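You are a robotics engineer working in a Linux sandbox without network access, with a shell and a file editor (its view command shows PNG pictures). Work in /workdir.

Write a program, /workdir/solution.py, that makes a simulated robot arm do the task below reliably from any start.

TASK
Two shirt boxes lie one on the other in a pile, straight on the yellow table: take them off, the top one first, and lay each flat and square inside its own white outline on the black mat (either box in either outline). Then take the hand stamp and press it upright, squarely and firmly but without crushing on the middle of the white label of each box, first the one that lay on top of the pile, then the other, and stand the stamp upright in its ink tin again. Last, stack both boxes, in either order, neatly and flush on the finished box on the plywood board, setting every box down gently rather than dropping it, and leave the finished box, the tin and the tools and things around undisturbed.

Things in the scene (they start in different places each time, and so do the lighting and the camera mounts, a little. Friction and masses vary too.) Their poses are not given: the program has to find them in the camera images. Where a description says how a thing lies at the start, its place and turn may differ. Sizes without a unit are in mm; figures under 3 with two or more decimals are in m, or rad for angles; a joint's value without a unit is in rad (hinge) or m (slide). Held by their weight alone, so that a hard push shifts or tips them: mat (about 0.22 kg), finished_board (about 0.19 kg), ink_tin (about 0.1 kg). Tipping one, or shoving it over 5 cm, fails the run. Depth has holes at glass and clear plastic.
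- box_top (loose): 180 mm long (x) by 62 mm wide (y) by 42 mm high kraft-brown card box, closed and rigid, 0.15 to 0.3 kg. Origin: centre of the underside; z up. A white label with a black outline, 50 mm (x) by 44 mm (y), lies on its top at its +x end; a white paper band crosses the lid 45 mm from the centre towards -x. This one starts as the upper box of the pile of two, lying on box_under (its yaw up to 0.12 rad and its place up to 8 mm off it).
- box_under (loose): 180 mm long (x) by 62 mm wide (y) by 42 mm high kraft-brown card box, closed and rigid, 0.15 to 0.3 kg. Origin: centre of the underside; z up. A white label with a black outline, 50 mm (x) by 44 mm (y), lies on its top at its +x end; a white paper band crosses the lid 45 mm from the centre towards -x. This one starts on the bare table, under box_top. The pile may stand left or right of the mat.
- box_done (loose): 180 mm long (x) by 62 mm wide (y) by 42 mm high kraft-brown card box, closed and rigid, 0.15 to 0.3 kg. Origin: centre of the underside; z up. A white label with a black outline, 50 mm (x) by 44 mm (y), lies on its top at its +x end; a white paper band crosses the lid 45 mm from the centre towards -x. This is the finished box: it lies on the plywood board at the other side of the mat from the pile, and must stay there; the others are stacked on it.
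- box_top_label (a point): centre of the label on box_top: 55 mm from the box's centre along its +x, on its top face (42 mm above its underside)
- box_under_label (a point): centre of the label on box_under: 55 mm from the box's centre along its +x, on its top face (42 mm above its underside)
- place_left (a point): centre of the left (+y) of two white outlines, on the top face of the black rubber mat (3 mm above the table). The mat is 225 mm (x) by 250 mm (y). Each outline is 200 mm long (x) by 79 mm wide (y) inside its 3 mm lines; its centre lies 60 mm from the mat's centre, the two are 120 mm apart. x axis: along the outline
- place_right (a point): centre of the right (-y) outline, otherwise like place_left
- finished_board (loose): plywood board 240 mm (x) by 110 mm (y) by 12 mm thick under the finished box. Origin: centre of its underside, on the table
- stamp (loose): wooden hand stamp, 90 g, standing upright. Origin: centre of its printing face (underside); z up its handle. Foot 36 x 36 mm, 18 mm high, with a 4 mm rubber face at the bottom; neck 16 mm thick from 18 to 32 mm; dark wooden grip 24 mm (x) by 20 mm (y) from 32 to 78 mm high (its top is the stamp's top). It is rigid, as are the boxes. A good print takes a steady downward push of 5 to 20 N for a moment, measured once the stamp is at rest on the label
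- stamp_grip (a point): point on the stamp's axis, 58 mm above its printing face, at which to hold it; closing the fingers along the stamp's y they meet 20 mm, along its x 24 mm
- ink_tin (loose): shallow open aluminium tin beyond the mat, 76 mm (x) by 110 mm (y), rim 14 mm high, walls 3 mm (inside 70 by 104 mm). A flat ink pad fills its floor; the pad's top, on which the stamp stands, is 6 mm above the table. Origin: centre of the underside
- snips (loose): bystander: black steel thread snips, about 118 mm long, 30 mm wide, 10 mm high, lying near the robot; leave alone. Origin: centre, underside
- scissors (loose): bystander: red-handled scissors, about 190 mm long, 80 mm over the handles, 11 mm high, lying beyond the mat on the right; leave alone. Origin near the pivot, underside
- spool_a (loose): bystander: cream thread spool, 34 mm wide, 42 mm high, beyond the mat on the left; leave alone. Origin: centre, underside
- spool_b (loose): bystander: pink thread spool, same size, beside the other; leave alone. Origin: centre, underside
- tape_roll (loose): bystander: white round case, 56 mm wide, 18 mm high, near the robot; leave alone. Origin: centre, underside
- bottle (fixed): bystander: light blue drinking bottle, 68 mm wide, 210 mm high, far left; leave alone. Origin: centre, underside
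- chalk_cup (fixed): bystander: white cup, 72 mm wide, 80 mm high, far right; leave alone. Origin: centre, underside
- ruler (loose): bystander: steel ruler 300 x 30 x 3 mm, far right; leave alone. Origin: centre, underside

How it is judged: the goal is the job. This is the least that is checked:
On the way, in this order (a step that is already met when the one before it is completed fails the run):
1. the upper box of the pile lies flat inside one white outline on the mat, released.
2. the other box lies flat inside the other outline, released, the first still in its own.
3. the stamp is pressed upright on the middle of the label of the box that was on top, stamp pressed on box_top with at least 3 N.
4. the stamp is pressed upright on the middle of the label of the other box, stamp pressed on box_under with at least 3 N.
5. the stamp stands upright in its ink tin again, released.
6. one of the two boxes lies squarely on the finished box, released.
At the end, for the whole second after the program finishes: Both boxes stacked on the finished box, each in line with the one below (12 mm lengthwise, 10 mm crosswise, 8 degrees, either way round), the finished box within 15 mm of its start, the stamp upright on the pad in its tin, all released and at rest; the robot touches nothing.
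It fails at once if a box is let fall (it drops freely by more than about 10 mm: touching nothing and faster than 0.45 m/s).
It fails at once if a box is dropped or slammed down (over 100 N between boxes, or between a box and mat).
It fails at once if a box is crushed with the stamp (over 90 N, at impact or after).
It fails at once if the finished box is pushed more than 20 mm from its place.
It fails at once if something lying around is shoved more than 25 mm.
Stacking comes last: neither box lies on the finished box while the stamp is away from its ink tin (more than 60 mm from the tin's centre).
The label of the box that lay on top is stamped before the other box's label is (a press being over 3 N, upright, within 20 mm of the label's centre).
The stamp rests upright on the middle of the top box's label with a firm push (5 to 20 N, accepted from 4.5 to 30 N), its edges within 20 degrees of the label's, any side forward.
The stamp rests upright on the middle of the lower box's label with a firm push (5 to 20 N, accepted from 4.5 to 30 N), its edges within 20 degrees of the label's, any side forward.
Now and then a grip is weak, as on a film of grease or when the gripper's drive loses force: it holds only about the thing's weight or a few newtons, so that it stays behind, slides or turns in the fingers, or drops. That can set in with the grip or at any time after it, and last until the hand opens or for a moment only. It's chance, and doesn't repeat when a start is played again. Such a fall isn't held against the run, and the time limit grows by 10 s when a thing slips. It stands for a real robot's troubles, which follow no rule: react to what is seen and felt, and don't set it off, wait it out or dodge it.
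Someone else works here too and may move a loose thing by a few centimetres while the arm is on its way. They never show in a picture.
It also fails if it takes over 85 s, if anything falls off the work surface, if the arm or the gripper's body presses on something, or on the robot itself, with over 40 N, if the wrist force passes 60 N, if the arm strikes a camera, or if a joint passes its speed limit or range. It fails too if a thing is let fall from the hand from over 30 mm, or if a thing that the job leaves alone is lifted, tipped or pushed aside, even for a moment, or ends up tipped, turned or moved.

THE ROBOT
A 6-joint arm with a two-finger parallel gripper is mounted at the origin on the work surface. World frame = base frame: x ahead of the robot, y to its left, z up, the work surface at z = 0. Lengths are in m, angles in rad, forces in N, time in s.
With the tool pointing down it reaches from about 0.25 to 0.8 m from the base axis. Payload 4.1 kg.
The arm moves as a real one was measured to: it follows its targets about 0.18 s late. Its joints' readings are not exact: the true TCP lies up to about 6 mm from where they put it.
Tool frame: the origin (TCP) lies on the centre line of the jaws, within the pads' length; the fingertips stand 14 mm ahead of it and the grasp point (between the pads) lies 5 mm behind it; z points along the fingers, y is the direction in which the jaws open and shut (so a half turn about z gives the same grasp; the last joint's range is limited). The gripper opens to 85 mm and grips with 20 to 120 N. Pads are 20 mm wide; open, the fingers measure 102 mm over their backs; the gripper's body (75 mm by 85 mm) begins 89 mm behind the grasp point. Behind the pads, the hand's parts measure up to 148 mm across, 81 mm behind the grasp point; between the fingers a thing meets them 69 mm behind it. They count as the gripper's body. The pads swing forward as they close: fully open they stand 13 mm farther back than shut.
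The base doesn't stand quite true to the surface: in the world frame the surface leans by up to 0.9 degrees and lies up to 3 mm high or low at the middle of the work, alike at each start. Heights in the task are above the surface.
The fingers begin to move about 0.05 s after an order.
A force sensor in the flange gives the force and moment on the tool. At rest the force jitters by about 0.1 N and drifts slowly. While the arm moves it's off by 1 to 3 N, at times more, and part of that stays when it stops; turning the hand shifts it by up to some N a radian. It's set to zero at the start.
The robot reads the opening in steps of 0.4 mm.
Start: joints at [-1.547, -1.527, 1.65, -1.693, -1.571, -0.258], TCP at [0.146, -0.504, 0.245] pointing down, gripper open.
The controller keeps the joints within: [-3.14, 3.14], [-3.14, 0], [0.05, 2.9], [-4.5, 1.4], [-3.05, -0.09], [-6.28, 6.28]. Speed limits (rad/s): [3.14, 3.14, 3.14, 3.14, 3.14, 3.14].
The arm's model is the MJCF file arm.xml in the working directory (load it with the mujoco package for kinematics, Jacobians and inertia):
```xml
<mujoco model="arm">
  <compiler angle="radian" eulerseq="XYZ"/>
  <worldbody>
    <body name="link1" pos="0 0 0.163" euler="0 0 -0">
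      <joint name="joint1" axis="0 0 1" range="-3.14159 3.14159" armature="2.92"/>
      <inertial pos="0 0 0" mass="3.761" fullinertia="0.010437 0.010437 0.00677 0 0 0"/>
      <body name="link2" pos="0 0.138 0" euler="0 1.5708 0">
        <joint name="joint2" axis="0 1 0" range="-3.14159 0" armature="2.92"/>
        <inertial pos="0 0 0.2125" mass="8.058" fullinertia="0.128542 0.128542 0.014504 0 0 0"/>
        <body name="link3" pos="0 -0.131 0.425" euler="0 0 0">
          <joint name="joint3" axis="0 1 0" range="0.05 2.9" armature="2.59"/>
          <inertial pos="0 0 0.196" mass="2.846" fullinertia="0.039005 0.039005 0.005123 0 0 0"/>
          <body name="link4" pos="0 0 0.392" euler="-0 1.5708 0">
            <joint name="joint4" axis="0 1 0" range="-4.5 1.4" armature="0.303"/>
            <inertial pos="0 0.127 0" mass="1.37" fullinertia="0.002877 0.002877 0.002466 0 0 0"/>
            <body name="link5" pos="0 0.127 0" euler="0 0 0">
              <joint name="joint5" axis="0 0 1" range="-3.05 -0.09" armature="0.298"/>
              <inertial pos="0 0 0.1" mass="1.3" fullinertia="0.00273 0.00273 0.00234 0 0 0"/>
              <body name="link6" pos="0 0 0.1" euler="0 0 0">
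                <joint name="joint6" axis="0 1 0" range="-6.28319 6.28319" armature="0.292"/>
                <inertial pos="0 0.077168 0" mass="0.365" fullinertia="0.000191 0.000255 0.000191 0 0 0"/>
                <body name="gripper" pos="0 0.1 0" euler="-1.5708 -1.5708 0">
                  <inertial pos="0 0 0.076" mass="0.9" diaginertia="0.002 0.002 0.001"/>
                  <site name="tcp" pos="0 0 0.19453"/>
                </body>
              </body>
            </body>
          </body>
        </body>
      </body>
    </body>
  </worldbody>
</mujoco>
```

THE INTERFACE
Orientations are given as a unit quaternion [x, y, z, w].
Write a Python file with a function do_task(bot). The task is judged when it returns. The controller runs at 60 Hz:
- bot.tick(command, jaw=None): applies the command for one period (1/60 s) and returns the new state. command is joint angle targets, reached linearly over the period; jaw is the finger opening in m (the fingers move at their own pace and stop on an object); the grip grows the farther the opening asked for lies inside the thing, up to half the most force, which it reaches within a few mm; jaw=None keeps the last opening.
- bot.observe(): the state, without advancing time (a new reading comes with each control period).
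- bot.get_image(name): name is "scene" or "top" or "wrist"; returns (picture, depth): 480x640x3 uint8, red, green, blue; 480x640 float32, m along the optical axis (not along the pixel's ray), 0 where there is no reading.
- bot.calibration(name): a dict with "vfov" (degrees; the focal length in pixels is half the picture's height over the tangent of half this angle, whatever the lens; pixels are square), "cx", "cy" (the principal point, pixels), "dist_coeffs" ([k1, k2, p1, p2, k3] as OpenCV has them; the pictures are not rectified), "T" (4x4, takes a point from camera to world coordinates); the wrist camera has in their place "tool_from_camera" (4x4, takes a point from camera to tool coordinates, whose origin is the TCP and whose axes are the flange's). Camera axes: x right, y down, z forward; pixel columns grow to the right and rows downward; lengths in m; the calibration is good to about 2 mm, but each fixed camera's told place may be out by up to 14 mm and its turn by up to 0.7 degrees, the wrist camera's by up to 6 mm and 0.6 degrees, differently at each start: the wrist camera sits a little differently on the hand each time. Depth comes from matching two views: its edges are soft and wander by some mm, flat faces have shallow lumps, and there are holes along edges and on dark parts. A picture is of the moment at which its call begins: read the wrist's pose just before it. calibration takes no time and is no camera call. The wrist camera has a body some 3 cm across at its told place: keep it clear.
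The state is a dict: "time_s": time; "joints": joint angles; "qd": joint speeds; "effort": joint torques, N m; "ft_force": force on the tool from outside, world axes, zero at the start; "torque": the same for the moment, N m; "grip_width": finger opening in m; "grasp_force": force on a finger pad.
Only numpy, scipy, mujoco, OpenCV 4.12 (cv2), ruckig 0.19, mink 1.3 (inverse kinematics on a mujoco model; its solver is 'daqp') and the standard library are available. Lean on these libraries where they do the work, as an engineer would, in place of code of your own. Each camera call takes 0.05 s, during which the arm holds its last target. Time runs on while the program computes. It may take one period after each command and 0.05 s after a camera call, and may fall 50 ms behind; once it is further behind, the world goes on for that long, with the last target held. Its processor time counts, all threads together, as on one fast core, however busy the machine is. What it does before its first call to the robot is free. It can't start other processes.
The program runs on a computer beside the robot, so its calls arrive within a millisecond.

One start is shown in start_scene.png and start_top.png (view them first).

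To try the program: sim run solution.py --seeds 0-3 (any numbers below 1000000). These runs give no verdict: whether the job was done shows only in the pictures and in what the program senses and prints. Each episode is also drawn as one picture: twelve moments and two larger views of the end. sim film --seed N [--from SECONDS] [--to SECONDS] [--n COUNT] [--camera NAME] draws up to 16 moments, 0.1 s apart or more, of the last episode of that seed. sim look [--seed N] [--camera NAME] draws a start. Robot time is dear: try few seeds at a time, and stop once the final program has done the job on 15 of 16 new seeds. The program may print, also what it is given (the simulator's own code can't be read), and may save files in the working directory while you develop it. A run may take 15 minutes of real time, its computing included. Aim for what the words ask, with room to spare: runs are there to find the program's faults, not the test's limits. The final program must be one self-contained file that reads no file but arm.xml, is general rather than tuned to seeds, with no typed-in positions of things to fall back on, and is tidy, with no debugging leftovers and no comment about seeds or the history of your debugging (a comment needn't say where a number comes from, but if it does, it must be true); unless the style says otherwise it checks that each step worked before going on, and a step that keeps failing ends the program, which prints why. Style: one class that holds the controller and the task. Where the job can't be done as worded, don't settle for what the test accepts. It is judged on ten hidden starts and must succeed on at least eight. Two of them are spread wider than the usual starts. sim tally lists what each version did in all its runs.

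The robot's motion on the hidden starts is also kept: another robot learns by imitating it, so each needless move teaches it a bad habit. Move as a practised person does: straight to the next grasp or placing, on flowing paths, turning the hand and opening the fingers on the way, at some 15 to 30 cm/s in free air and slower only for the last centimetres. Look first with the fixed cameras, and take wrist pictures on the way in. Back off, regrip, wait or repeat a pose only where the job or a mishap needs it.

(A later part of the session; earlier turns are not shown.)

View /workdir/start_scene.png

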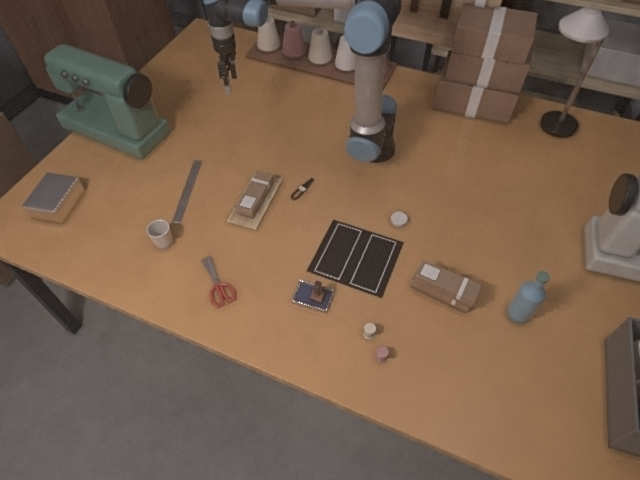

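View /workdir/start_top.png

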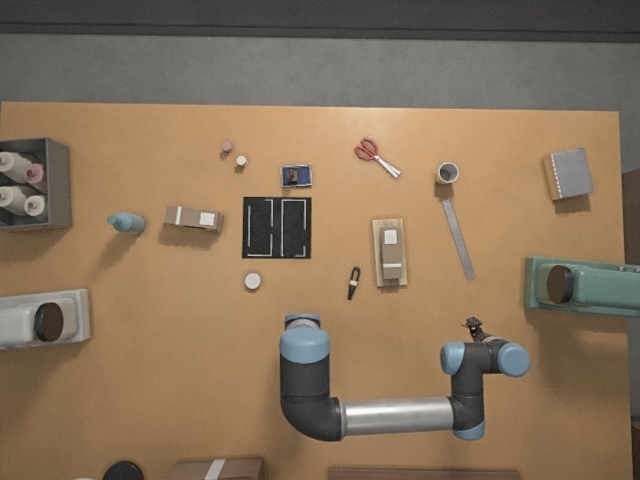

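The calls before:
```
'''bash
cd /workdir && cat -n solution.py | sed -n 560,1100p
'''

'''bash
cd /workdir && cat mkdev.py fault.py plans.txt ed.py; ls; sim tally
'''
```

```text
   560	                return "dropped"
   561	            if carrying and (self.just_lifted() or (landing and length - along < 0.03)):
   562	                if was_firm != self.firm() or self.has_slid(grip, 0.004):
   563	                    self.halt()
   564	                    return "the grip gives"
   565	            if waited > 1.0:
   566	                return "not in sight"
   567	            if arrived:
   568	                return "arrived"
   569	
   570	    def plan(self, end, landing):
   571	        """A rounded path from self.pose up, over whatever is in the way, and down to end."""
   572	        start = self.pose
   573	        if np.linalg.norm(np.delete((end - start) * POSE_SCALE, 2)) < 0.006:
   574	            knots, rise, descent = np.array([start, end]), 0.0, np.inf
   575	        else:
   576	            knots = min((self.arch(start, end, window) for window in ((0.0, 0.9), (0.4, 1.0))),
   577	                        key=lambda poses: round(poses[:, 2].max(), 2))
   578	            rise, descent = knots[0, 2] - start[2], knots[-1, 2] - end[2]
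   579	            knots = np.vstack([start, knots, end])
   580	
   581	        def lengths(poses):
   582	            steps = np.linalg.norm(np.diff(poses, axis=0) * POSE_SCALE, axis=1)
   583	            return np.r_[0, np.cumsum(steps + 1e-9)]
   584	
   585	        total = lengths(knots)[-1]
   586	        marks = np.linspace(0, total, int(total / 0.002) + 3)
   587	        poses = np.column_stack([np.interp(marks, lengths(knots), column) for column in knots.T])
   588	        # Round the corners with a running mean whose window shrinks towards both ends.
   589	        index = np.arange(len(marks))
   590	        half = np.minimum(np.minimum(index, index[::-1]) // 2, int(CORNER_RADIUS / 0.004))
   591	        for _ in range(2):
   592	            sums = np.vstack([np.zeros(6), np.cumsum(poses, axis=0)])
   593	            poses = (sums[index + half + 1] - sums[index - half]) / (2 * half + 1)[:, None]
   594	
   595	        along = lengths(poses)
   596	        bend = np.linalg.norm(np.gradient(np.gradient(poses[:, :3], along, axis=0), along, axis=0), axis=1)
   597	        speeds = np.minimum(CRUISE, np.sqrt(2 * ACCELERATION / (bend + 1e-6)))
   598	        speeds = np.minimum(speeds, np.sqrt(CREEP ** 2 + (0.5 if landing else 0.8) * (along[-1] - along)))
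   599	        for i in index[-2::-1]:
   600	            speeds[i] = min(speeds[i], np.sqrt(speeds[i + 1] ** 2 + 2 * ACCELERATION * (along[i + 1] - along[i])))
   601	        leave = np.interp(max(rise - HEADROOM / 2, 0), marks, along)
   602	        gate = np.interp(total - max(descent - HEADROOM / 2, 0), marks, along)
   603	        unwinding = 0.2 * max(abs(self.commanded.q[5] - (end[3] - start[3])) - 4.0, 0)
   604	        return SimpleNamespace(poses=poses, along=along, speeds=speeds, leave=min(leave, gate), gate=gate,
   605	                               cost=along[-1] + 0.1 * abs(end[3] - start[3]) + unwinding)
   606	
   607	    def arch(self, start, end, window):
   608	        """Poses from above start to above end, the hand turning within a window of the way."""
   609	        share = np.linspace(0, 1, 31)
   610	        poses = start + share[:, None] * (end - start)
   611	        turned = np.clip((share - window[0]) / (window[1] - window[0]), 0, 1)
   612	        poses[:, 3:] = start[3:] + ((turned + turned ** 2 * (3 - 2 * turned)) / 2)[:, None] * (end - start)[3:]
   613	        radius = np.hypot(poses[:, 0], poses[:, 1])
   614	        closest = radius.argmin()
   615	        if 0 < closest < len(share) - 1:
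   616	            bow = max(min(INNER_REACH, radius[0], radius[-1]) - radius[closest], 0)
   617	            poses[:, :2] += np.outer(4 * share * (1 - share) * bow, poses[closest, :2] / radius[closest])
   618	
   619	        heights = self.clear_heights(poses)
   620	        heights[[0, -1]] = np.maximum(heights[[0, -1]], [start[2], end[2]])
   621	        outline = np.vstack([np.c_[share, heights], [[0, -1], [1, -1]]])
   622	        ridge = np.sort([i for i in ConvexHull(outline).vertices if i < len(share)])
   623	        poses[:, 2] = np.interp(share, share[ridge], heights[ridge])
   624	        if self.held is None:
   625	            poses[:, 2] += 4 * share * (1 - share) * min(0.1 * np.linalg.norm((end - start)[:2]), 0.025)
   626	        return poses
   627	
   628	    def clear_heights(self, poses):
   629	        """Least TCP height at each pose that keeps the hand and its load over everything."""
   630	        points, margins = [self.obstacles], [np.full(len(self.obstacles), 0.025)]
   631	        for thing in self.things:
   632	            if thing.kind in SOLIDS and thing is not self.held:
   633	                for half_x, half_y, bottom, top in SOLIDS[thing.kind]:
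   634	                    grid = product(np.linspace(-half_x, half_x, int(half_x / 0.01) + 2), (-half_y, 0, half_y),
   635	                                   (bottom, top))
   636	                    points.append(apply(thing.pose, np.array(list(grid))))
   637	                    margins.append(np.full(len(points[-1]), 0.015))
   638	        points, margins = np.vstack(points), np.concatenate(margins)
   639	
   640	        parts = [corners(*part) for part in HAND_PARTS]
   641	        if self.held is not None:
   642	            half_x, half_y, _, top = SOLIDS[self.held.kind][0]
   643	            parts.append(apply(self.grip, corners((-half_x, -half_y, 0), (half_x, half_y, top))))
   644	        leans = Rotation.from_euler("YX", poses[:, 4:]).as_matrix()
   645	        offset = points[None, :, :2] - poses[:, None, :2]
   646	        cos, sin = np.cos(poses[:, 3:4]), np.sin(poses[:, 3:4])
   647	        x, y = cos * offset[..., 0] + sin * offset[..., 1], cos * offset[..., 1] - sin * offset[..., 0]
   648	        heights = np.zeros(len(poses))
   649	        for part in parts:
   650	            leaning = leans @ part.T
   651	            low, high = leaning.min(axis=2), leaning.max(axis=2)
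   652	            distance = np.hypot(x - np.clip(x, low[:, :1], high[:, :1]), y - np.clip(y, low[:, 1:2], high[:, 1:2]))
   653	            # What stands close by at either end counts only where the way comes closer still.
   654	            near = distance <= np.clip(np.minimum(distance[0], distance[-1]) - 0.003, 0, margins)
   655	            tallest = np.where(near, points[:, 2], 0).max(axis=1)
   656	            heights = np.maximum(heights, np.maximum(tallest, CLUTTER_HEIGHT) + HEADROOM - low[:, 2])
   657	        return heights
   658	
   659	    # ---------------------------------------------------------------- cameras
   660	
   661	    @staticmethod
   662	    def camera(calibration):
   663	        focal = 240 / np.tan(np.radians(calibration["vfov"]) / 2)
   664	        matrix = np.array([[focal, 0, calibration["cx"]], [0, focal, calibration["cy"]], [0, 0, 1]])
   665	        maps = cv2.initUndistortRectifyMap(matrix, np.asarray(calibration["dist_coeffs"], float), None, matrix,
   666	                                           (640, 480), cv2.CV_32FC1)
   667	        mount = calibration["T"] if "T" in calibration else FLIP @ calibration["tool_from_camera"]
   668	        return SimpleNamespace(matrix=matrix, maps=maps, mount=np.array(mount))
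   669	
   670	    def picture(self, name):
   671	        """A rectified picture with the pose of its camera."""
   672	        camera = self.cameras[name]
   673	        self.state = self.bot.observe()
   674	        hand, time = self.hand(), self.state["time_s"]
   675	        rgb, depth = self.bot.get_image(name)
   676	        self.state = self.bot.observe()
   677	        return SimpleNamespace(rgb=cv2.remap(rgb, *camera.maps, cv2.INTER_LINEAR),
   678	                               depth=cv2.remap(cv2.medianBlur(depth, 5), *camera.maps, cv2.INTER_NEAREST),
   679	                               matrix=camera.matrix, hand=hand, time=time,
   680	                               pose=hand @ camera.mount if name == "wrist" else camera.mount)
   681	
   682	    @staticmethod
   683	    def cloud(view, pose, stride):
   684	        """Every stride-th pixel as a point, for a camera at pose; NaN without a reading."""
   685	        depth = view.depth[::stride, ::stride]
   686	        depth = np.where(depth > 0, depth, np.nan)
   687	        x = (np.arange(0, 640, stride) - view.matrix[0, 2]) / view.matrix[0, 0]
   688	        y = (np.arange(0, 480, stride) - view.matrix[1, 2]) / view.matrix[1, 1]
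   689	        return cv2.transform(np.dstack([x * depth, y[:, None] * depth, depth]), pose[:3])
   690	
   691	    @staticmethod
   692	    def unwarp(view, plane, half, cell):
   693	        """The picture on a square grid in a plane: colour, and height over it of what is seen."""
   694	        seen = np.linalg.inv(view.pose) @ plane
   695	        size = 2 * half + 1
   696	        to_camera = seen[:3, [0, 1, 3]] @ [[cell, 0, -half * cell], [0, cell, -half * cell], [0, 0, 1]]
   697	        warp = view.matrix @ to_camera
   698	        rgb = cv2.warpPerspective(view.rgb, warp, (size, size), flags=cv2.INTER_LINEAR | cv2.WARP_INVERSE_MAP)
   699	        depth = cv2.warpPerspective(view.depth, warp, (size, size), flags=cv2.INTER_NEAREST | cv2.WARP_INVERSE_MAP)
   700	        steps = np.arange(size, dtype=np.float32)
   701	        plane_depth = to_camera[2, 0] * steps + (to_camera[2, 1] * steps + to_camera[2, 2])[:, None]
   702	        rise = np.linalg.inv(seen)[2, 3] * (1 - depth / plane_depth)
   703	        return rgb, np.where(depth > 0, rise, np.nan).astype(np.float32)
   704	
   705	    def calibrate_wrist(self):
   706	        """Correct the wrist camera's place on the hand by the open fingertips in its picture."""
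   707	        camera, view = self.cameras["wrist"], self.picture("wrist")
   708	        (focal, _, cx), (_, _, cy), _ = camera.matrix
   709	        near = morph(view.depth < 0.28, cv2.MORPH_OPEN, 5)
   710	        near[:int(cy)] = False
   711	        tops, edges = [], []
   712	        for side in (-1, 1):
   713	            columns = int(cx) + side * np.arange(160)
   714	            finger = near[:, columns]
   715	            top = np.argmax(finger.sum(axis=1) >= 6)
   716	            tops.append(top + BLEED)
   717	            edges.append(columns[finger[top + 5:top + 35].argmax(axis=1)].mean() + side * BLEED)
   718	        distance = focal * self.state["grip_width"] / (edges[1] - edges[0]) + FINGERTIP_CORNER[0] * camera.mount[0, 2]
   719	        ray = np.array([(np.mean(edges) - cx) / focal, (np.mean(tops) - cy) / focal, 1])
   720	        error = apply(camera.mount, ray * distance) - FINGERTIP_CORNER
   721	        if np.linalg.norm(error) < 0.015:
   722	            camera.mount[:3, 3] -= error
   723	
   724	    def fixed_picture(self, name):
   725	        """A picture from a fixed camera, its pose corrected so that the table lies at z = 0."""
   726	        view = self.picture(name)
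   727	        points = self.cloud(view, view.pose, 6).reshape(-1, 3)
   728	        points = points[(np.hypot(points[:, 0], points[:, 1]) < 0.8) & (points[:, 0] > 0.2)]
   729	        middle = points[:, :2].mean(axis=0)
   730	        columns = np.c_[points[:, :2] - middle, np.ones(len(points))]
   731	        (slope_x, slope_y, height), _ = robust_fit(columns, points[:, 2], (0.03, 0.012, 0.007, 0.007))
   732	        view.pose = frame(*middle) @ np.linalg.inv(frame(*middle, height, 0, -slope_x, slope_y)) @ view.pose
   733	        return view
   734	
   735	    def survey(self):
   736	        """Find the things of the job and the obstacles with the fixed cameras."""
   737	        views, poses = [self.fixed_picture("top")], []
   738	        for name, kind, base in [("pile", "box", BOX[2]), ("finished box", "box", BOARD_HEIGHT),
   739	                                 ("mat", "mat", 0.0), ("ink tin", "tin", 0.0)]:
   740	            taken = poses[-1] if kind == "tin" else None
   741	            pose = self.find_face(views[0], kind, base, taken)
   742	            if pose is None:
   743	                views[1:] = views[1:] or [self.fixed_picture("scene")]
   744	                pose = self.find_face(views[1], kind, base, taken)
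   745	            if pose is None:
   746	                raise RuntimeError(f"the {name} is not to be seen")
   747	            poses.append(pose)
   748	        pile, finished, mat, tin = poses
   749	
   750	        points = self.cloud(views[0], views[0].pose, 1)
   751	        raised = morph((points[..., 2] > CLUTTER_HEIGHT + 0.008) & (points[..., 2] < 0.225), cv2.MORPH_OPEN, 3)
   752	        points = points[raised]
   753	        radius = np.hypot(points[:, 0], points[:, 1])
   754	        points = points[(radius > 0.27) & (radius < 0.95) & (points[:, 0] > 0.1)]
   755	
   756	        def over(pose, size):
   757	            return np.all(np.abs(apply(np.linalg.inv(pose), points)[:, :2]) < np.array(size[:2]) / 2 + 0.018, axis=1)
   758	
   759	        handle = points[over(tin, FACES["tin"]) & (points[:, 2] > 0.05)]
   760	        stamp = tin @ frame(z=FACES["tin"][2])
   761	        if len(handle):
   762	            stamp[:2, 3] = np.median(handle[:, :2], axis=0)
   763	        points = points[~(over(pile, BOX) | over(finished, BOX) | over(tin, FACES["tin"]))]
   764	        points = points[np.argsort(-points[:, 2])]
   765	        self.obstacles = points[np.unique(np.round(points[:, :2] / 0.012), axis=0, return_index=True)[1]]
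   766	
   767	        found = [("upper box", "box", pile), ("lower box", "box", pile @ frame(z=-BOX[2])),
   768	                 ("finished box", "box", finished), ("mat", "mat", mat), ("ink tin", "tin", tin),
   769	                 ("stamp", "stamp", stamp)]
   770	        self.things = [SimpleNamespace(name=name, kind=kind, pose=pose, certainty=np.zeros((3, 3)), seen=-1.0,
   771	                                       tried=-1.0, sure=False, label=0.0, lost=False) for name, kind, pose in found]
   772	        self.surveyed = {name: pose[:2, 3] for name, _, pose in found if name not in ("lower box", "stamp")}
   773	        return self.things
   774	
   775	    def find_face(self, view, kind, base, mat=None):
   776	        """Pose of the thing in the arm's reach that stands at height base and is not the mat."""
   777	        length, width, height = FACES[kind]
   778	        half, cell = 235, 0.003
   779	        plane = frame(x=0.5, z=base + height)
   780	        rgb, rise = self.unwarp(view, plane, half, cell)
   781	        like = coloured_like(kind, rgb) & (np.abs(rise) < 0.011) & footprint(plane, half, cell, plane, (0.7, 1.4))
   782	        hidden = ~(rise < 0.011)
   783	        if mat is not None:
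   784	            like &= ~footprint(plane, half, cell, mat, FACES["mat"], 0.004)
   785	        evidence = np.where(like, 1, np.where(hidden, 0, -1)).astype(np.float32)
   786	        guess = self.match_rectangle(evidence, cell, length, width, half * cell, np.radians(np.arange(-90, 90, 6)), 0.0)
< truncated lines 228-323 >
...ough / 3:
   883	                return
   884	            if abs(np.median(level)) > 0.0007:
   885	                face = face @ frame(z=np.median(level))
   886	                rgb, rise = self.unwarp(view, face, half, cell)
   887	
   888	        hidden = morph(rise > 0.004 + 0.008 * (thing.kind == "tin"), cv2.MORPH_DILATE, 5)
   889	        for other in self.things:
   890	            alike = ((other.kind in SOLIDS) == (thing.kind in SOLIDS)
   891	                     and abs(other.pose[2, 3] + FACES[other.kind][2] - face[2, 3]) < 0.012)
   892	            if alike and other.name != thing.name and other is not self.held and not other.lost:
   893	                hidden |= within(other.pose, FACES[other.kind], 0.004)
   894	        like = coloured_like(thing.kind, rgb) & (rise > (-0.0025 if thing.kind in SOLIDS else -0.008))
   895	        inside = morph(like, cv2.MORPH_OPEN, 3) & ~hidden
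   896	        outside = ~like & ~hidden & ~np.isnan(rise)
   897	        evidence = inside.astype(np.float32) - outside
   898	
   899	        guess = prior = unframe(np.linalg.inv(face) @ thing.pose)[[0, 1, 3]]
   900	        expected = face @ frame(*prior[:2], 0, prior[2])
   901	        covered = within(expected, (length, width), -0.003)
   902	        around = within(expected, (length, width), 0.010) & ~within(expected, (length, width), 0.004)
   903	        if outside[covered].sum() + inside[around].sum() >= 0.005 * inside[covered].sum():
   904	            guess = self.match_rectangle(evidence, cell, length, width, search, turns, 0.15)
   905	            covered = within(face @ frame(*guess[:2], 0, guess[2]), (length, width), -0.003)
   906	        moved = np.hypot(*(guess - prior)[:2]) > 0.008 or abs(guess[2] - prior[2]) > 0.12
   907	        shown = inside[covered].sum()
   908	        if shown < (enough if moved else enough / 2) or outside[covered].sum() > 0.15 * shown:
   909	            return
   910	        memory = np.zeros((3, 3)) if moved else 0.3 * thing.certainty
   911	        if thing.kind == "mat":
   912	            image = cv2.morphologyEx(rgb[..., 2], cv2.MORPH_TOPHAT, np.ones((5, 5), np.uint8))
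   913	            rectangles = [(np.array(OUTLINE) * [[-0.5], [0.5]] + [0, side * OUTLINE_OFFSET]) for side in (-1, 1)]
   914	        else:
   915	            camera = (np.linalg.inv(face @ frame(*guess[:2], 0, guess[2])) @ view.pose)[:3, 3]
   916	            sides, halves = np.array([[-1], [1]]), np.array([length, width]) / 2
   917	            errors = edge_error((sides * camera[:2] - halves) / camera[2]) * (thing.kind in SOLIDS)
   918	            image, rectangles = evidence, [sides * (halves + errors)]
   919	        guess, thing.certainty = self.fit_edges(image, hidden, cell, rectangles, guess, guess if moved else prior,
   920	                                                memory, drawn=thing.kind == "mat")
   921	        thing.sure = (thing.sure and not moved) or np.linalg.eigvalsh(thing.certainty)[0] > 1.0
   922	        placed = face @ frame(*guess[:2], 0, guess[2])
   923	        if thing.kind == "box":
   924	            thing.label += self.label_vote(rgb, inside, [within(placed @ frame(x=end * 0.067), (0.018, 0.030), 0)
   925	                                                         for end in (1, 0, -1)])
   926	        lift = 0.0 if thing.kind == "stamp" else np.median(rise[inside & covered])
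   927	        thing.pose, thing.seen = placed @ frame(z=lift - height), view.time
   928	
   929	    def stray_points(self, view, thing, radius, margin):
   930	        """The largest patch near a lost thing that is not the hand, an obstacle or another thing."""
   931	        points = self.cloud(view, view.pose, 2)
   932	        stray = ((points[..., 2] > self.tin.pose[2, 3] + 0.011 + margin) & (points[..., 2] < 0.16)
   933	                 & (np.linalg.norm(points[..., :2] - thing.pose[:2, 3], axis=2) < radius))
   934	        candidates = points[stray]
   935	        known = cKDTree(np.vstack([self.obstacles, [0, 0, 0]])).query(candidates)[0] < 0.012 + margin
   936	        in_hand = apply(np.linalg.inv(view.hand), candidates)
   937	        beside = np.abs(in_hand[:, 1]) > self.state["grip_width"] / 2 - margin
   938	        known |= (in_hand[:, 2] > 0.06) | (beside & (np.abs(in_hand[:, 0]) < 0.015 + margin) & (in_hand[:, 2] > -0.014)
   939	                                           & (np.abs(in_hand[:, 1]) < 0.075))
   940	        for other in self.things:
   941	            if other.kind in SOLIDS and other is not thing:
   942	                known |= solid_distance(other.kind, apply(np.linalg.inv(other.pose), candidates)) < margin
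   943	        stray[stray] = ~known
   944	        _, labels, stats, _ = cv2.connectedComponentsWithStats(morph(stray, cv2.MORPH_OPEN, 3).astype(np.uint8))
   945	        return points[labels == 1 + stats[1:, cv2.CC_STAT_AREA].argmax()] if len(stats) > 1 else None
   946	
   947	    def locate(self, view, thing):
   948	        """Find a lost thing in a wrist picture, at whatever height and lean it has come to rest."""
   949	        points = self.stray_points(view, thing, 0.2, 0.006)
   950	        if points is None or len(points) < 60:
   951	            return False
   952	        pose = self.box_from_points(view, points, thing.pose) if thing.kind == "box" else self.stamp_from_points(points)
   953	        if pose is None:
   954	            return False
   955	        if tilt(pose) < (0.03 if thing.kind == "box" else 0.08):
   956	            pose = frame(*unframe(pose)[:4])
   957	        found = SimpleNamespace(**{**vars(thing), "pose": pose, "certainty": np.zeros((3, 3)), "sure": False,
   958	                                   "label": 0.0, "lost": False})
   959	        if tilt(pose) < FALLEN:
   960	            self.track(view, found)
   961	            if not found.sure:
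   962	                return False
   963	        vars(thing).update(vars(found))
   964	        return True
   965	
   966	    def box_from_points(self, view, points, last):
   967	        """Rough pose of a box from the upward plane that most of its points lie on."""
   968	        samples = points[np.random.default_rng(0).integers(len(points), size=(100, 3))]
   969	        normals = np.cross(samples[:, 1] - samples[:, 0], samples[:, 2] - samples[:, 0])
   970	        normals /= np.linalg.norm(normals, axis=1, keepdims=True) + 1e-12
   971	        on_plane = np.abs(np.einsum("ijk,ik->ij", points - samples[:, :1], normals)) < 0.0015
   972	        points = points[on_plane[(on_plane.sum(axis=1) * (np.abs(normals[:, 2]) > np.cos(FALLEN))).argmax()]]
   973	        if len(points) < 60:
   974	            return None
   975	        face = frame(*points.mean(axis=0))
   976	        along, _, up = np.linalg.svd(points - face[:3, 3], full_matrices=False)[2]
   977	        along, up = along * np.copysign(1, along @ last[:3, 0]), up * np.sign(up[2])
   978	        face[:3, :3] = np.column_stack([along, np.cross(up, along), up])
   979	        low, high = np.percentile(apply(np.linalg.inv(face), points), [1, 99], axis=0)
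   980	        face = face @ frame(*(low + high)[:2] / 2)
   981	        length, width, _ = high - low
   982	        if width > 0.050 or length < 0.160 or face[2, 3] - self.tin.pose[2, 3] < 0.055:
   983	            return face @ frame(z=-BOX[2])
   984	        # It lies on its side. The end of the white band shows on the half that the lid covers.
   985	        rgb, rise = self.unwarp(view, face, 60, 0.001)
   986	        rows = np.nonzero((np.abs(rise) < 0.002) & (rgb[..., 2] > 0.85 * rgb[..., 0]))[0]
   987	        if len(rows) < 30:
   988	            return None
   989	        return face @ frame(z=-BOX[1] / 2, roll=np.copysign(np.pi / 2, 60 - rows.mean())) @ frame(z=-BOX[2] / 2)
   990	
   991	    @staticmethod
   992	    def stamp_from_points(points):
   993	        """Pose of the stamp, standing or lying, that fits its points; None if none does."""
   994	        points = points[::len(points) // 300 + 1]
   995	        middle = points.mean(axis=0)
   996	        x, y, z = np.linalg.svd(points - middle, full_matrices=False)[2][0]
   997	        top = points[points[:, 2] > points[:, 2].max() - 0.006].mean(axis=0)
   998	        starts = [frame(*top, yaw) @ frame(z=-STAMP_HEIGHT) for yaw in (0, 0.8, 1.6, 2.4)]
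   999	        starts += [frame(*middle - [0, 0, 0.012], np.arctan2(end * y, end * x), np.arccos(end * z))
  1000	                   @ frame(z=-STAMP_HEIGHT / 2, yaw=yaw) for end in (-1, 1) for yaw in (0, np.pi / 2)]
  1001	
  1002	        def fit(start):
  1003	            result = least_squares(lambda step: solid_distance("stamp", apply(np.linalg.inv(start @ frame(*step)), points)),
  1004	                                   np.zeros(6), loss="cauchy", f_scale=0.002, x_scale=[1, 1, 1, 30, 30, 30], max_nfev=15)
  1005	            return result.cost, np.mean(np.abs(result.fun) < 0.002), start @ frame(*result.x)
  1006	
  1007	        _, share, pose = min(map(fit, starts), key=lambda result: result[0])
  1008	        return pose if share > 0.7 else None
  1009	
  1010	    def find_handle(self, view, stamp):
  1011	        """The frame of the top of the stamp's foot, placed by the top of its handle."""
  1012	        top, cell, half = stamp.pose @ frame(z=STAMP_HEIGHT), 0.001, int(SEARCH / 0.001)
  1013	        for bound in (0.016, 0.003):
  1014	            rise = self.unwarp(view, top, half, cell)[1]
  1015	            _, labels, stats, centres = cv2.connectedComponentsWithStats(
  1016	                morph(np.abs(rise) < bound, cv2.MORPH_OPEN, 7).astype(np.uint8))
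  1017	            fitting = [i for i in range(1, len(stats)) if 280 < stats[i, cv2.CC_STAT_AREA] < 1100]
  1018	            if not fitting:
  1019	                return None
  1020	            i = min(fitting, key=lambda i: np.linalg.norm(centres[i] - half))
  1021	            top = top @ frame(*(centres[i] - half) * cell, np.percentile(rise[labels == i], 70))
  1022	            half = 30
  1023	        return top @ frame(z=FACES["stamp"][2] - STAMP_HEIGHT)
  1024	
  1025	    @staticmethod
  1026	    def match_rectangle(evidence, cell, length, width, search, turns, reluctance):
  1027	        """Rough (x, y, yaw) of the rectangle that best explains the evidence.
  1028	
  1029	        Evidence is 1 on the face, -1 beside it and 0 where hidden. Reluctance keeps the
  1030	        rectangle from leaving the middle of the grid, or turning, without good reason.
  1031	        """
  1032	        coarse = cv2.pyrDown(evidence)
  1033	        cell *= 2
  1034	        middle, span = (len(evidence) - 1) / 4, int(search / cell)
  1035	        inner = tuple(2 * int(side / cell / 2) + 1 for side in (length, width))
  1036	        outer = (inner[0] + 6, inner[1] + 6)
  1037	        size = 2 * span + max(outer)
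  1038	        window = np.s_[size // 2 - span:size // 2 + span + 1]
  1039	        steps = np.arange(-span, span + 1)
  1040	        distance = np.hypot(steps, steps[:, None])
  1041	        best = (-np.inf, None)
  1042	        for turn in turns:
  1043	            rotation = frame(yaw=turn)[:2, :2]
  1044	            warp = np.c_[rotation, middle - rotation @ [size // 2, size // 2]]
  1045	            turned = cv2.warpAffine(coarse, warp, (size, size), flags=cv2.INTER_LINEAR | cv2.WARP_INVERSE_MAP)
  1046	            face = np.maximum(turned, 0)
  1047	            score = (cv2.boxFilter(turned + face, -1, inner, normalize=False)
  1048	                     - cv2.boxFilter(face, -1, outer, normalize=False))[window, window]
  1049	            score = score - reluctance * min(inner) * (distance + 0.2 * max(inner) * abs(turn))
  1050	            row, column = np.unravel_index(score.argmax(), score.shape)
  1051	            if score[row, column] > best[0]:
  1052	                best = score[row, column], np.r_[rotation @ [steps[column], steps[row]] * cell, turn]
  1053	        return best[1]
  1054	
  1055	    @staticmethod
  1056	    def fit_edges(image, hidden, cell, rectangles, guess, prior, memory, drawn=False):
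  1057	        """Refine (x, y, yaw) on the sides that show of rectangles (low corner, high corner).
  1058	
  1059	        The sides are steps in the image from 1 to -1 or, if drawn, bright lines. What they
  1060	        leave open stays with the prior. Returns the pose and its information matrix.
  1061	        """
  1062	        sides = []
  1063	        for (x0, y0), (x1, y1) in rectangles:
  1064	            for y in np.arange(y0 + 0.004, y1 - 0.003, 2 * cell):
  1065	                sides += [(x0, y, -1, 0), (x1, y, 1, 0)]
  1066	            for x in np.arange(x0 + 0.004, x1 - 0.003, 2 * cell):
  1067	                sides += [(x, y0, 0, -1), (x, y1, 0, 1)]
  1068	        places, normals = np.hsplit(np.array(sides), 2)
  1069	        radius = places[:, 0].max()
  1070	        lever = (places[:, 0] * normals[:, 1] - places[:, 1] * normals[:, 0]) / radius
  1071	        units, across = np.array([1, 1, radius]), np.arange(-5, 6) * cell
  1072	        layers = np.dstack([image, hidden]).astype(np.float32)
  1073	        for _ in range(3):
  1074	            rotation = frame(yaw=guess[2])[:2, :2]
  1075	            probes = (places[:, None] + across[:, None] * normals[:, None]) @ rotation.T + guess[:2]
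  1076	            probes = (probes / cell + len(image) // 2).astype(np.float32)
  1077	            profile, blocked = np.moveaxis(cv2.remap(layers, probes, None, cv2.INTER_LINEAR), 2, 0)
  1078	            if drawn:
  1079	                peak = np.maximum(profile - profile.max(axis=1, keepdims=True) / 3, 0)
  1080	                usable = profile.max(axis=1) > 25
  1081	                offsets = peak @ across / (peak.sum(axis=1) + 1e-6)
  1082	                usable &= ~(blocked * peak).any(axis=1) & (blocked[:, 5] == 0)
  1083	            else:
  1084	                # Only the part of a profile from its first sample on the face outwards counts.
  1085	                counts = np.maximum.accumulate(profile > 0.9, axis=1)
  1086	                spoilt = np.where(counts, blocked > 0, profile < -0.5).any(axis=1)
  1087	                usable = counts[:, -1] & (profile[:, -1] < -0.5) & ~spoilt
  1088	                offsets = np.where(counts, profile, 1).sum(axis=1) * cell / 2
  1089	            jacobian = np.c_[normals @ rotation.T, lever]
  1090	            weights, stiffness = usable * 1.0, memory + 0.3 * np.eye(3)
  1091	            for _ in range(3):
  1092	                information = (jacobian.T * weights) @ jacobian
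  1093	                step = np.linalg.solve(information + stiffness,
  1094	                                       (jacobian.T * weights) @ offsets + stiffness @ ((prior - guess) * units))
  1095	                weights = usable / (1 + ((offsets - jacobian @ step) / 0.002) ** 2)
  1096	            guess = guess + step / units
  1097	        return guess, information + memory
  1098	
  1099	    @staticmethod
  1100	    def label_vote(rgb, inside, patches):
```

```text
# builds dev.py = solution.py + logging (+ optional fault file)
import sys
s=open('solution.py').read()
s+='''

import pickle as _p, os as _o, time as _t
def _show(t):
    p=unframe(t.pose);return '%s[%.1f %.1f %.1f %.1fd t%.1f]'%(t.name,*(p[:3]*1e3),np.degrees(p[3]),np.degrees(tilt(t.pose)))
class _Bot:
    def __init__(s,bot):
        s.b=bot;s.c=None;s.n=0
        s.dir='data/run_%d_%d'%(_t.time(),_o.getpid());_o.makedirs(s.dir);print('LOG',s.dir)
        s.f=open(s.dir+'/log.pkl','wb');_p.dump({n:bot.calibration(n) for n in('top','scene','wrist')},s.f)
    def __getattr__(s,n):return getattr(s.b,n)
    def tick(s,q,jaw=None):
        jaw=_fault(s,jaw)
        r=s.b.tick(q,jaw);_p.dump(('tick',s.c.pose.copy(),jaw,r),s.f);s.f.flush();return r
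    def get_image(s,n):
        st=s.b.observe();im,dp=s.b.get_image(n);s.n+=1
        with open(s.dir+'/p%03d.pkl'%s.n,'wb') as f:_p.dump((n,st,im,(dp*1e4).clip(0,65000).astype('u2')),f)
        return im,dp
def _fault(s,jaw):return jaw
def _after(c):pass
class _Dev(BoxStamper):
    def say(s,*a):print('%.2f'%s.state['time_s'],*a)
    def look(s,*w):
        old={t.name:t.pose for t in s.things};g=s.grip;had={t.name:t.seen for t in s.things}
        v=super().look(*w)
        _p.dump(('look',s.bot.n,v.time,[dict(vars(t)) for t in s.things],s.grip,s.held and s.held.name),s.bot.f)
        for t in s.things:
            d=np.linalg.norm((t.pose-old[t.name])[:3,3])
            if t is not s.held and d>.006 and had[t.name]>0:s.say('JUMP %.0f mm'%(d*1e3),_show(t),'pic',s.bot.n)
        d=unframe(np.linalg.inv(g)@s.grip)
        if s.held and (np.linalg.norm(d[:3])>.002 or abs(d[4])>.03):s.say('SLID',(d[[0,2]]*1e3).round(1),np.degrees(d[4]).round(1),'pic',s.bot.n)
        return v
    def touch_down(s,rest):
        r=super().touch_down(rest);d=unframe(np.linalg.inv(rest)@s.held.pose)
        s.say('touch',r,s.held.name,(d[:3]*1e3).round(1),'%.1f'%np.degrees(wrap(d[3],np.pi/2)),'w %.1f'%(s.state['grip_width']*1e3));return r
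    def press(s):
        r=super().press();s.say('press',r,'%.1f N'%(s.state['ft_force'][2]-s.unloaded));return r
def do_task(bot):
    b=_Bot(bot);c=b.c=_Dev(b)
    try:
        c.run();c.say('DONE');_after(c)
    except RuntimeError as e:c.say('stopped:',e)
    print(*[_show(t) for t in c.things])
'''
for f in sys.argv[1:]:s+=open(f).read()
open('dev.py','w').write(s)

_plan=None
def _fault(s,jaw):
    global _plan
    if _plan is None:
        plans=eval(open('plans.txt').read())
        for i,p in enumerate(plans):
            try:_o.mkdir('data/claim_%d'%i);_plan=p;break
            except OSError:pass
        print('PLAN',_plan)
    c=s.c;t=c.state['time_s']
    for p in _plan:
        if 't' not in p and c.held is not None and c.held.name==p['who'] and t>p.get('after',0) and np.linalg.norm((c.hand()@c.grip-c.source)[:2,3])>p['d']:
            p['t']=t;p['w']=c.state['grip_width']+p.get('gap',.006);print('%.2f INJECT'%t)
        if 't' in p and t<p['t']+.3:return p['w']
    return jaw
[[dict(who='stamp',d=d),dict(who='lower box',d=e,after=28)] for d,e in((.05,.1),(.065,.1))]
s=open('solution.py').read()
def rep(a,b,n=1):
    global s
    assert s.count(a)==n,(s.count(a),a);s=s.replace(a,b)
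def between(a,b,new):
    global s
    i=s.index(a);j=s.index(b,i);s=s[:i]+new+s[j:]
def save():open('solution.py','w').write(s)
a1.py
a2.py
a3.py
a4.py
a5.py
a6.py
a7.py
a8.py
arm.xml
bias.py
bias2.py
col.py
data
dev.py
ed.py
explore.py
fault.py
grab.py
insp.py
key.py
lg.py
loc.py
mkdev.py
mont.py
o.txt
off.py
pics
plans.txt
plot.py
rp.py
solution.py
start_scene.png
start_top.png
version 1, grab.py: 2 runs, on seeds 0-1; peak wrist force 0 N, highest fall 0 mm, largest shift of a thing to be left alone 0 mm
version 2, grab.py: 10 runs, on seeds 2-11; peak wrist force 0 N, highest fall 0 mm, largest shift of a thing to be left alone 0 mm
version 3, explore.py: 1 runs, on seeds 0; peak wrist force 21 N, highest fall 0 mm, largest shift of a thing to be left alone 0 mm
version 4, explore.py: 1 runs, on seeds 0; peak wrist force 60 N, highest fall 0 mm, largest shift of a thing to be left alone 0 mm
version 5, explore.py: 1 runs, on seeds 0; peak wrist force 26 N, highest fall 0 mm, largest shift of a thing to be left alone 0 mm
version 6, dev.py: 1 runs, on seeds 1; peak wrist force 16 N, highest fall 0 mm, largest shift of a thing to be left alone 0 mm
version 7, dev.py: 1 runs, on seeds 1; peak wrist force 17 N, highest fall 0 mm, largest shift of a thing to be left alone 0 mm
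version 8, dev.py: 4 runs, on seeds 1-4; peak wrist force 44 N, highest fall 0 mm, largest shift of a thing to be left alone 0 mm
version 9, dev.py: 4 runs, on seeds 4-7; peak wrist force 30 N, highest fall 0 mm, largest shift of a thing to be left alone 0 mm
version 10, dev.py: 4 runs, on seeds 8-11; peak wrist force 23 N, highest fall 42 mm, largest shift of a thing to be left alone 0 mm
version 11, dev.py: 3 runs, on seeds 9-11; peak wrist force 61 N, highest fall 40 mm, largest shift of a thing to be left alone 0 mm
version 12, dev.py: 2 runs, on seeds 9-10; peak wrist force 23 N, highest fall 42 mm, largest shift of a thing to be left alone 0 mm
The program as it stands hasn't run.
```

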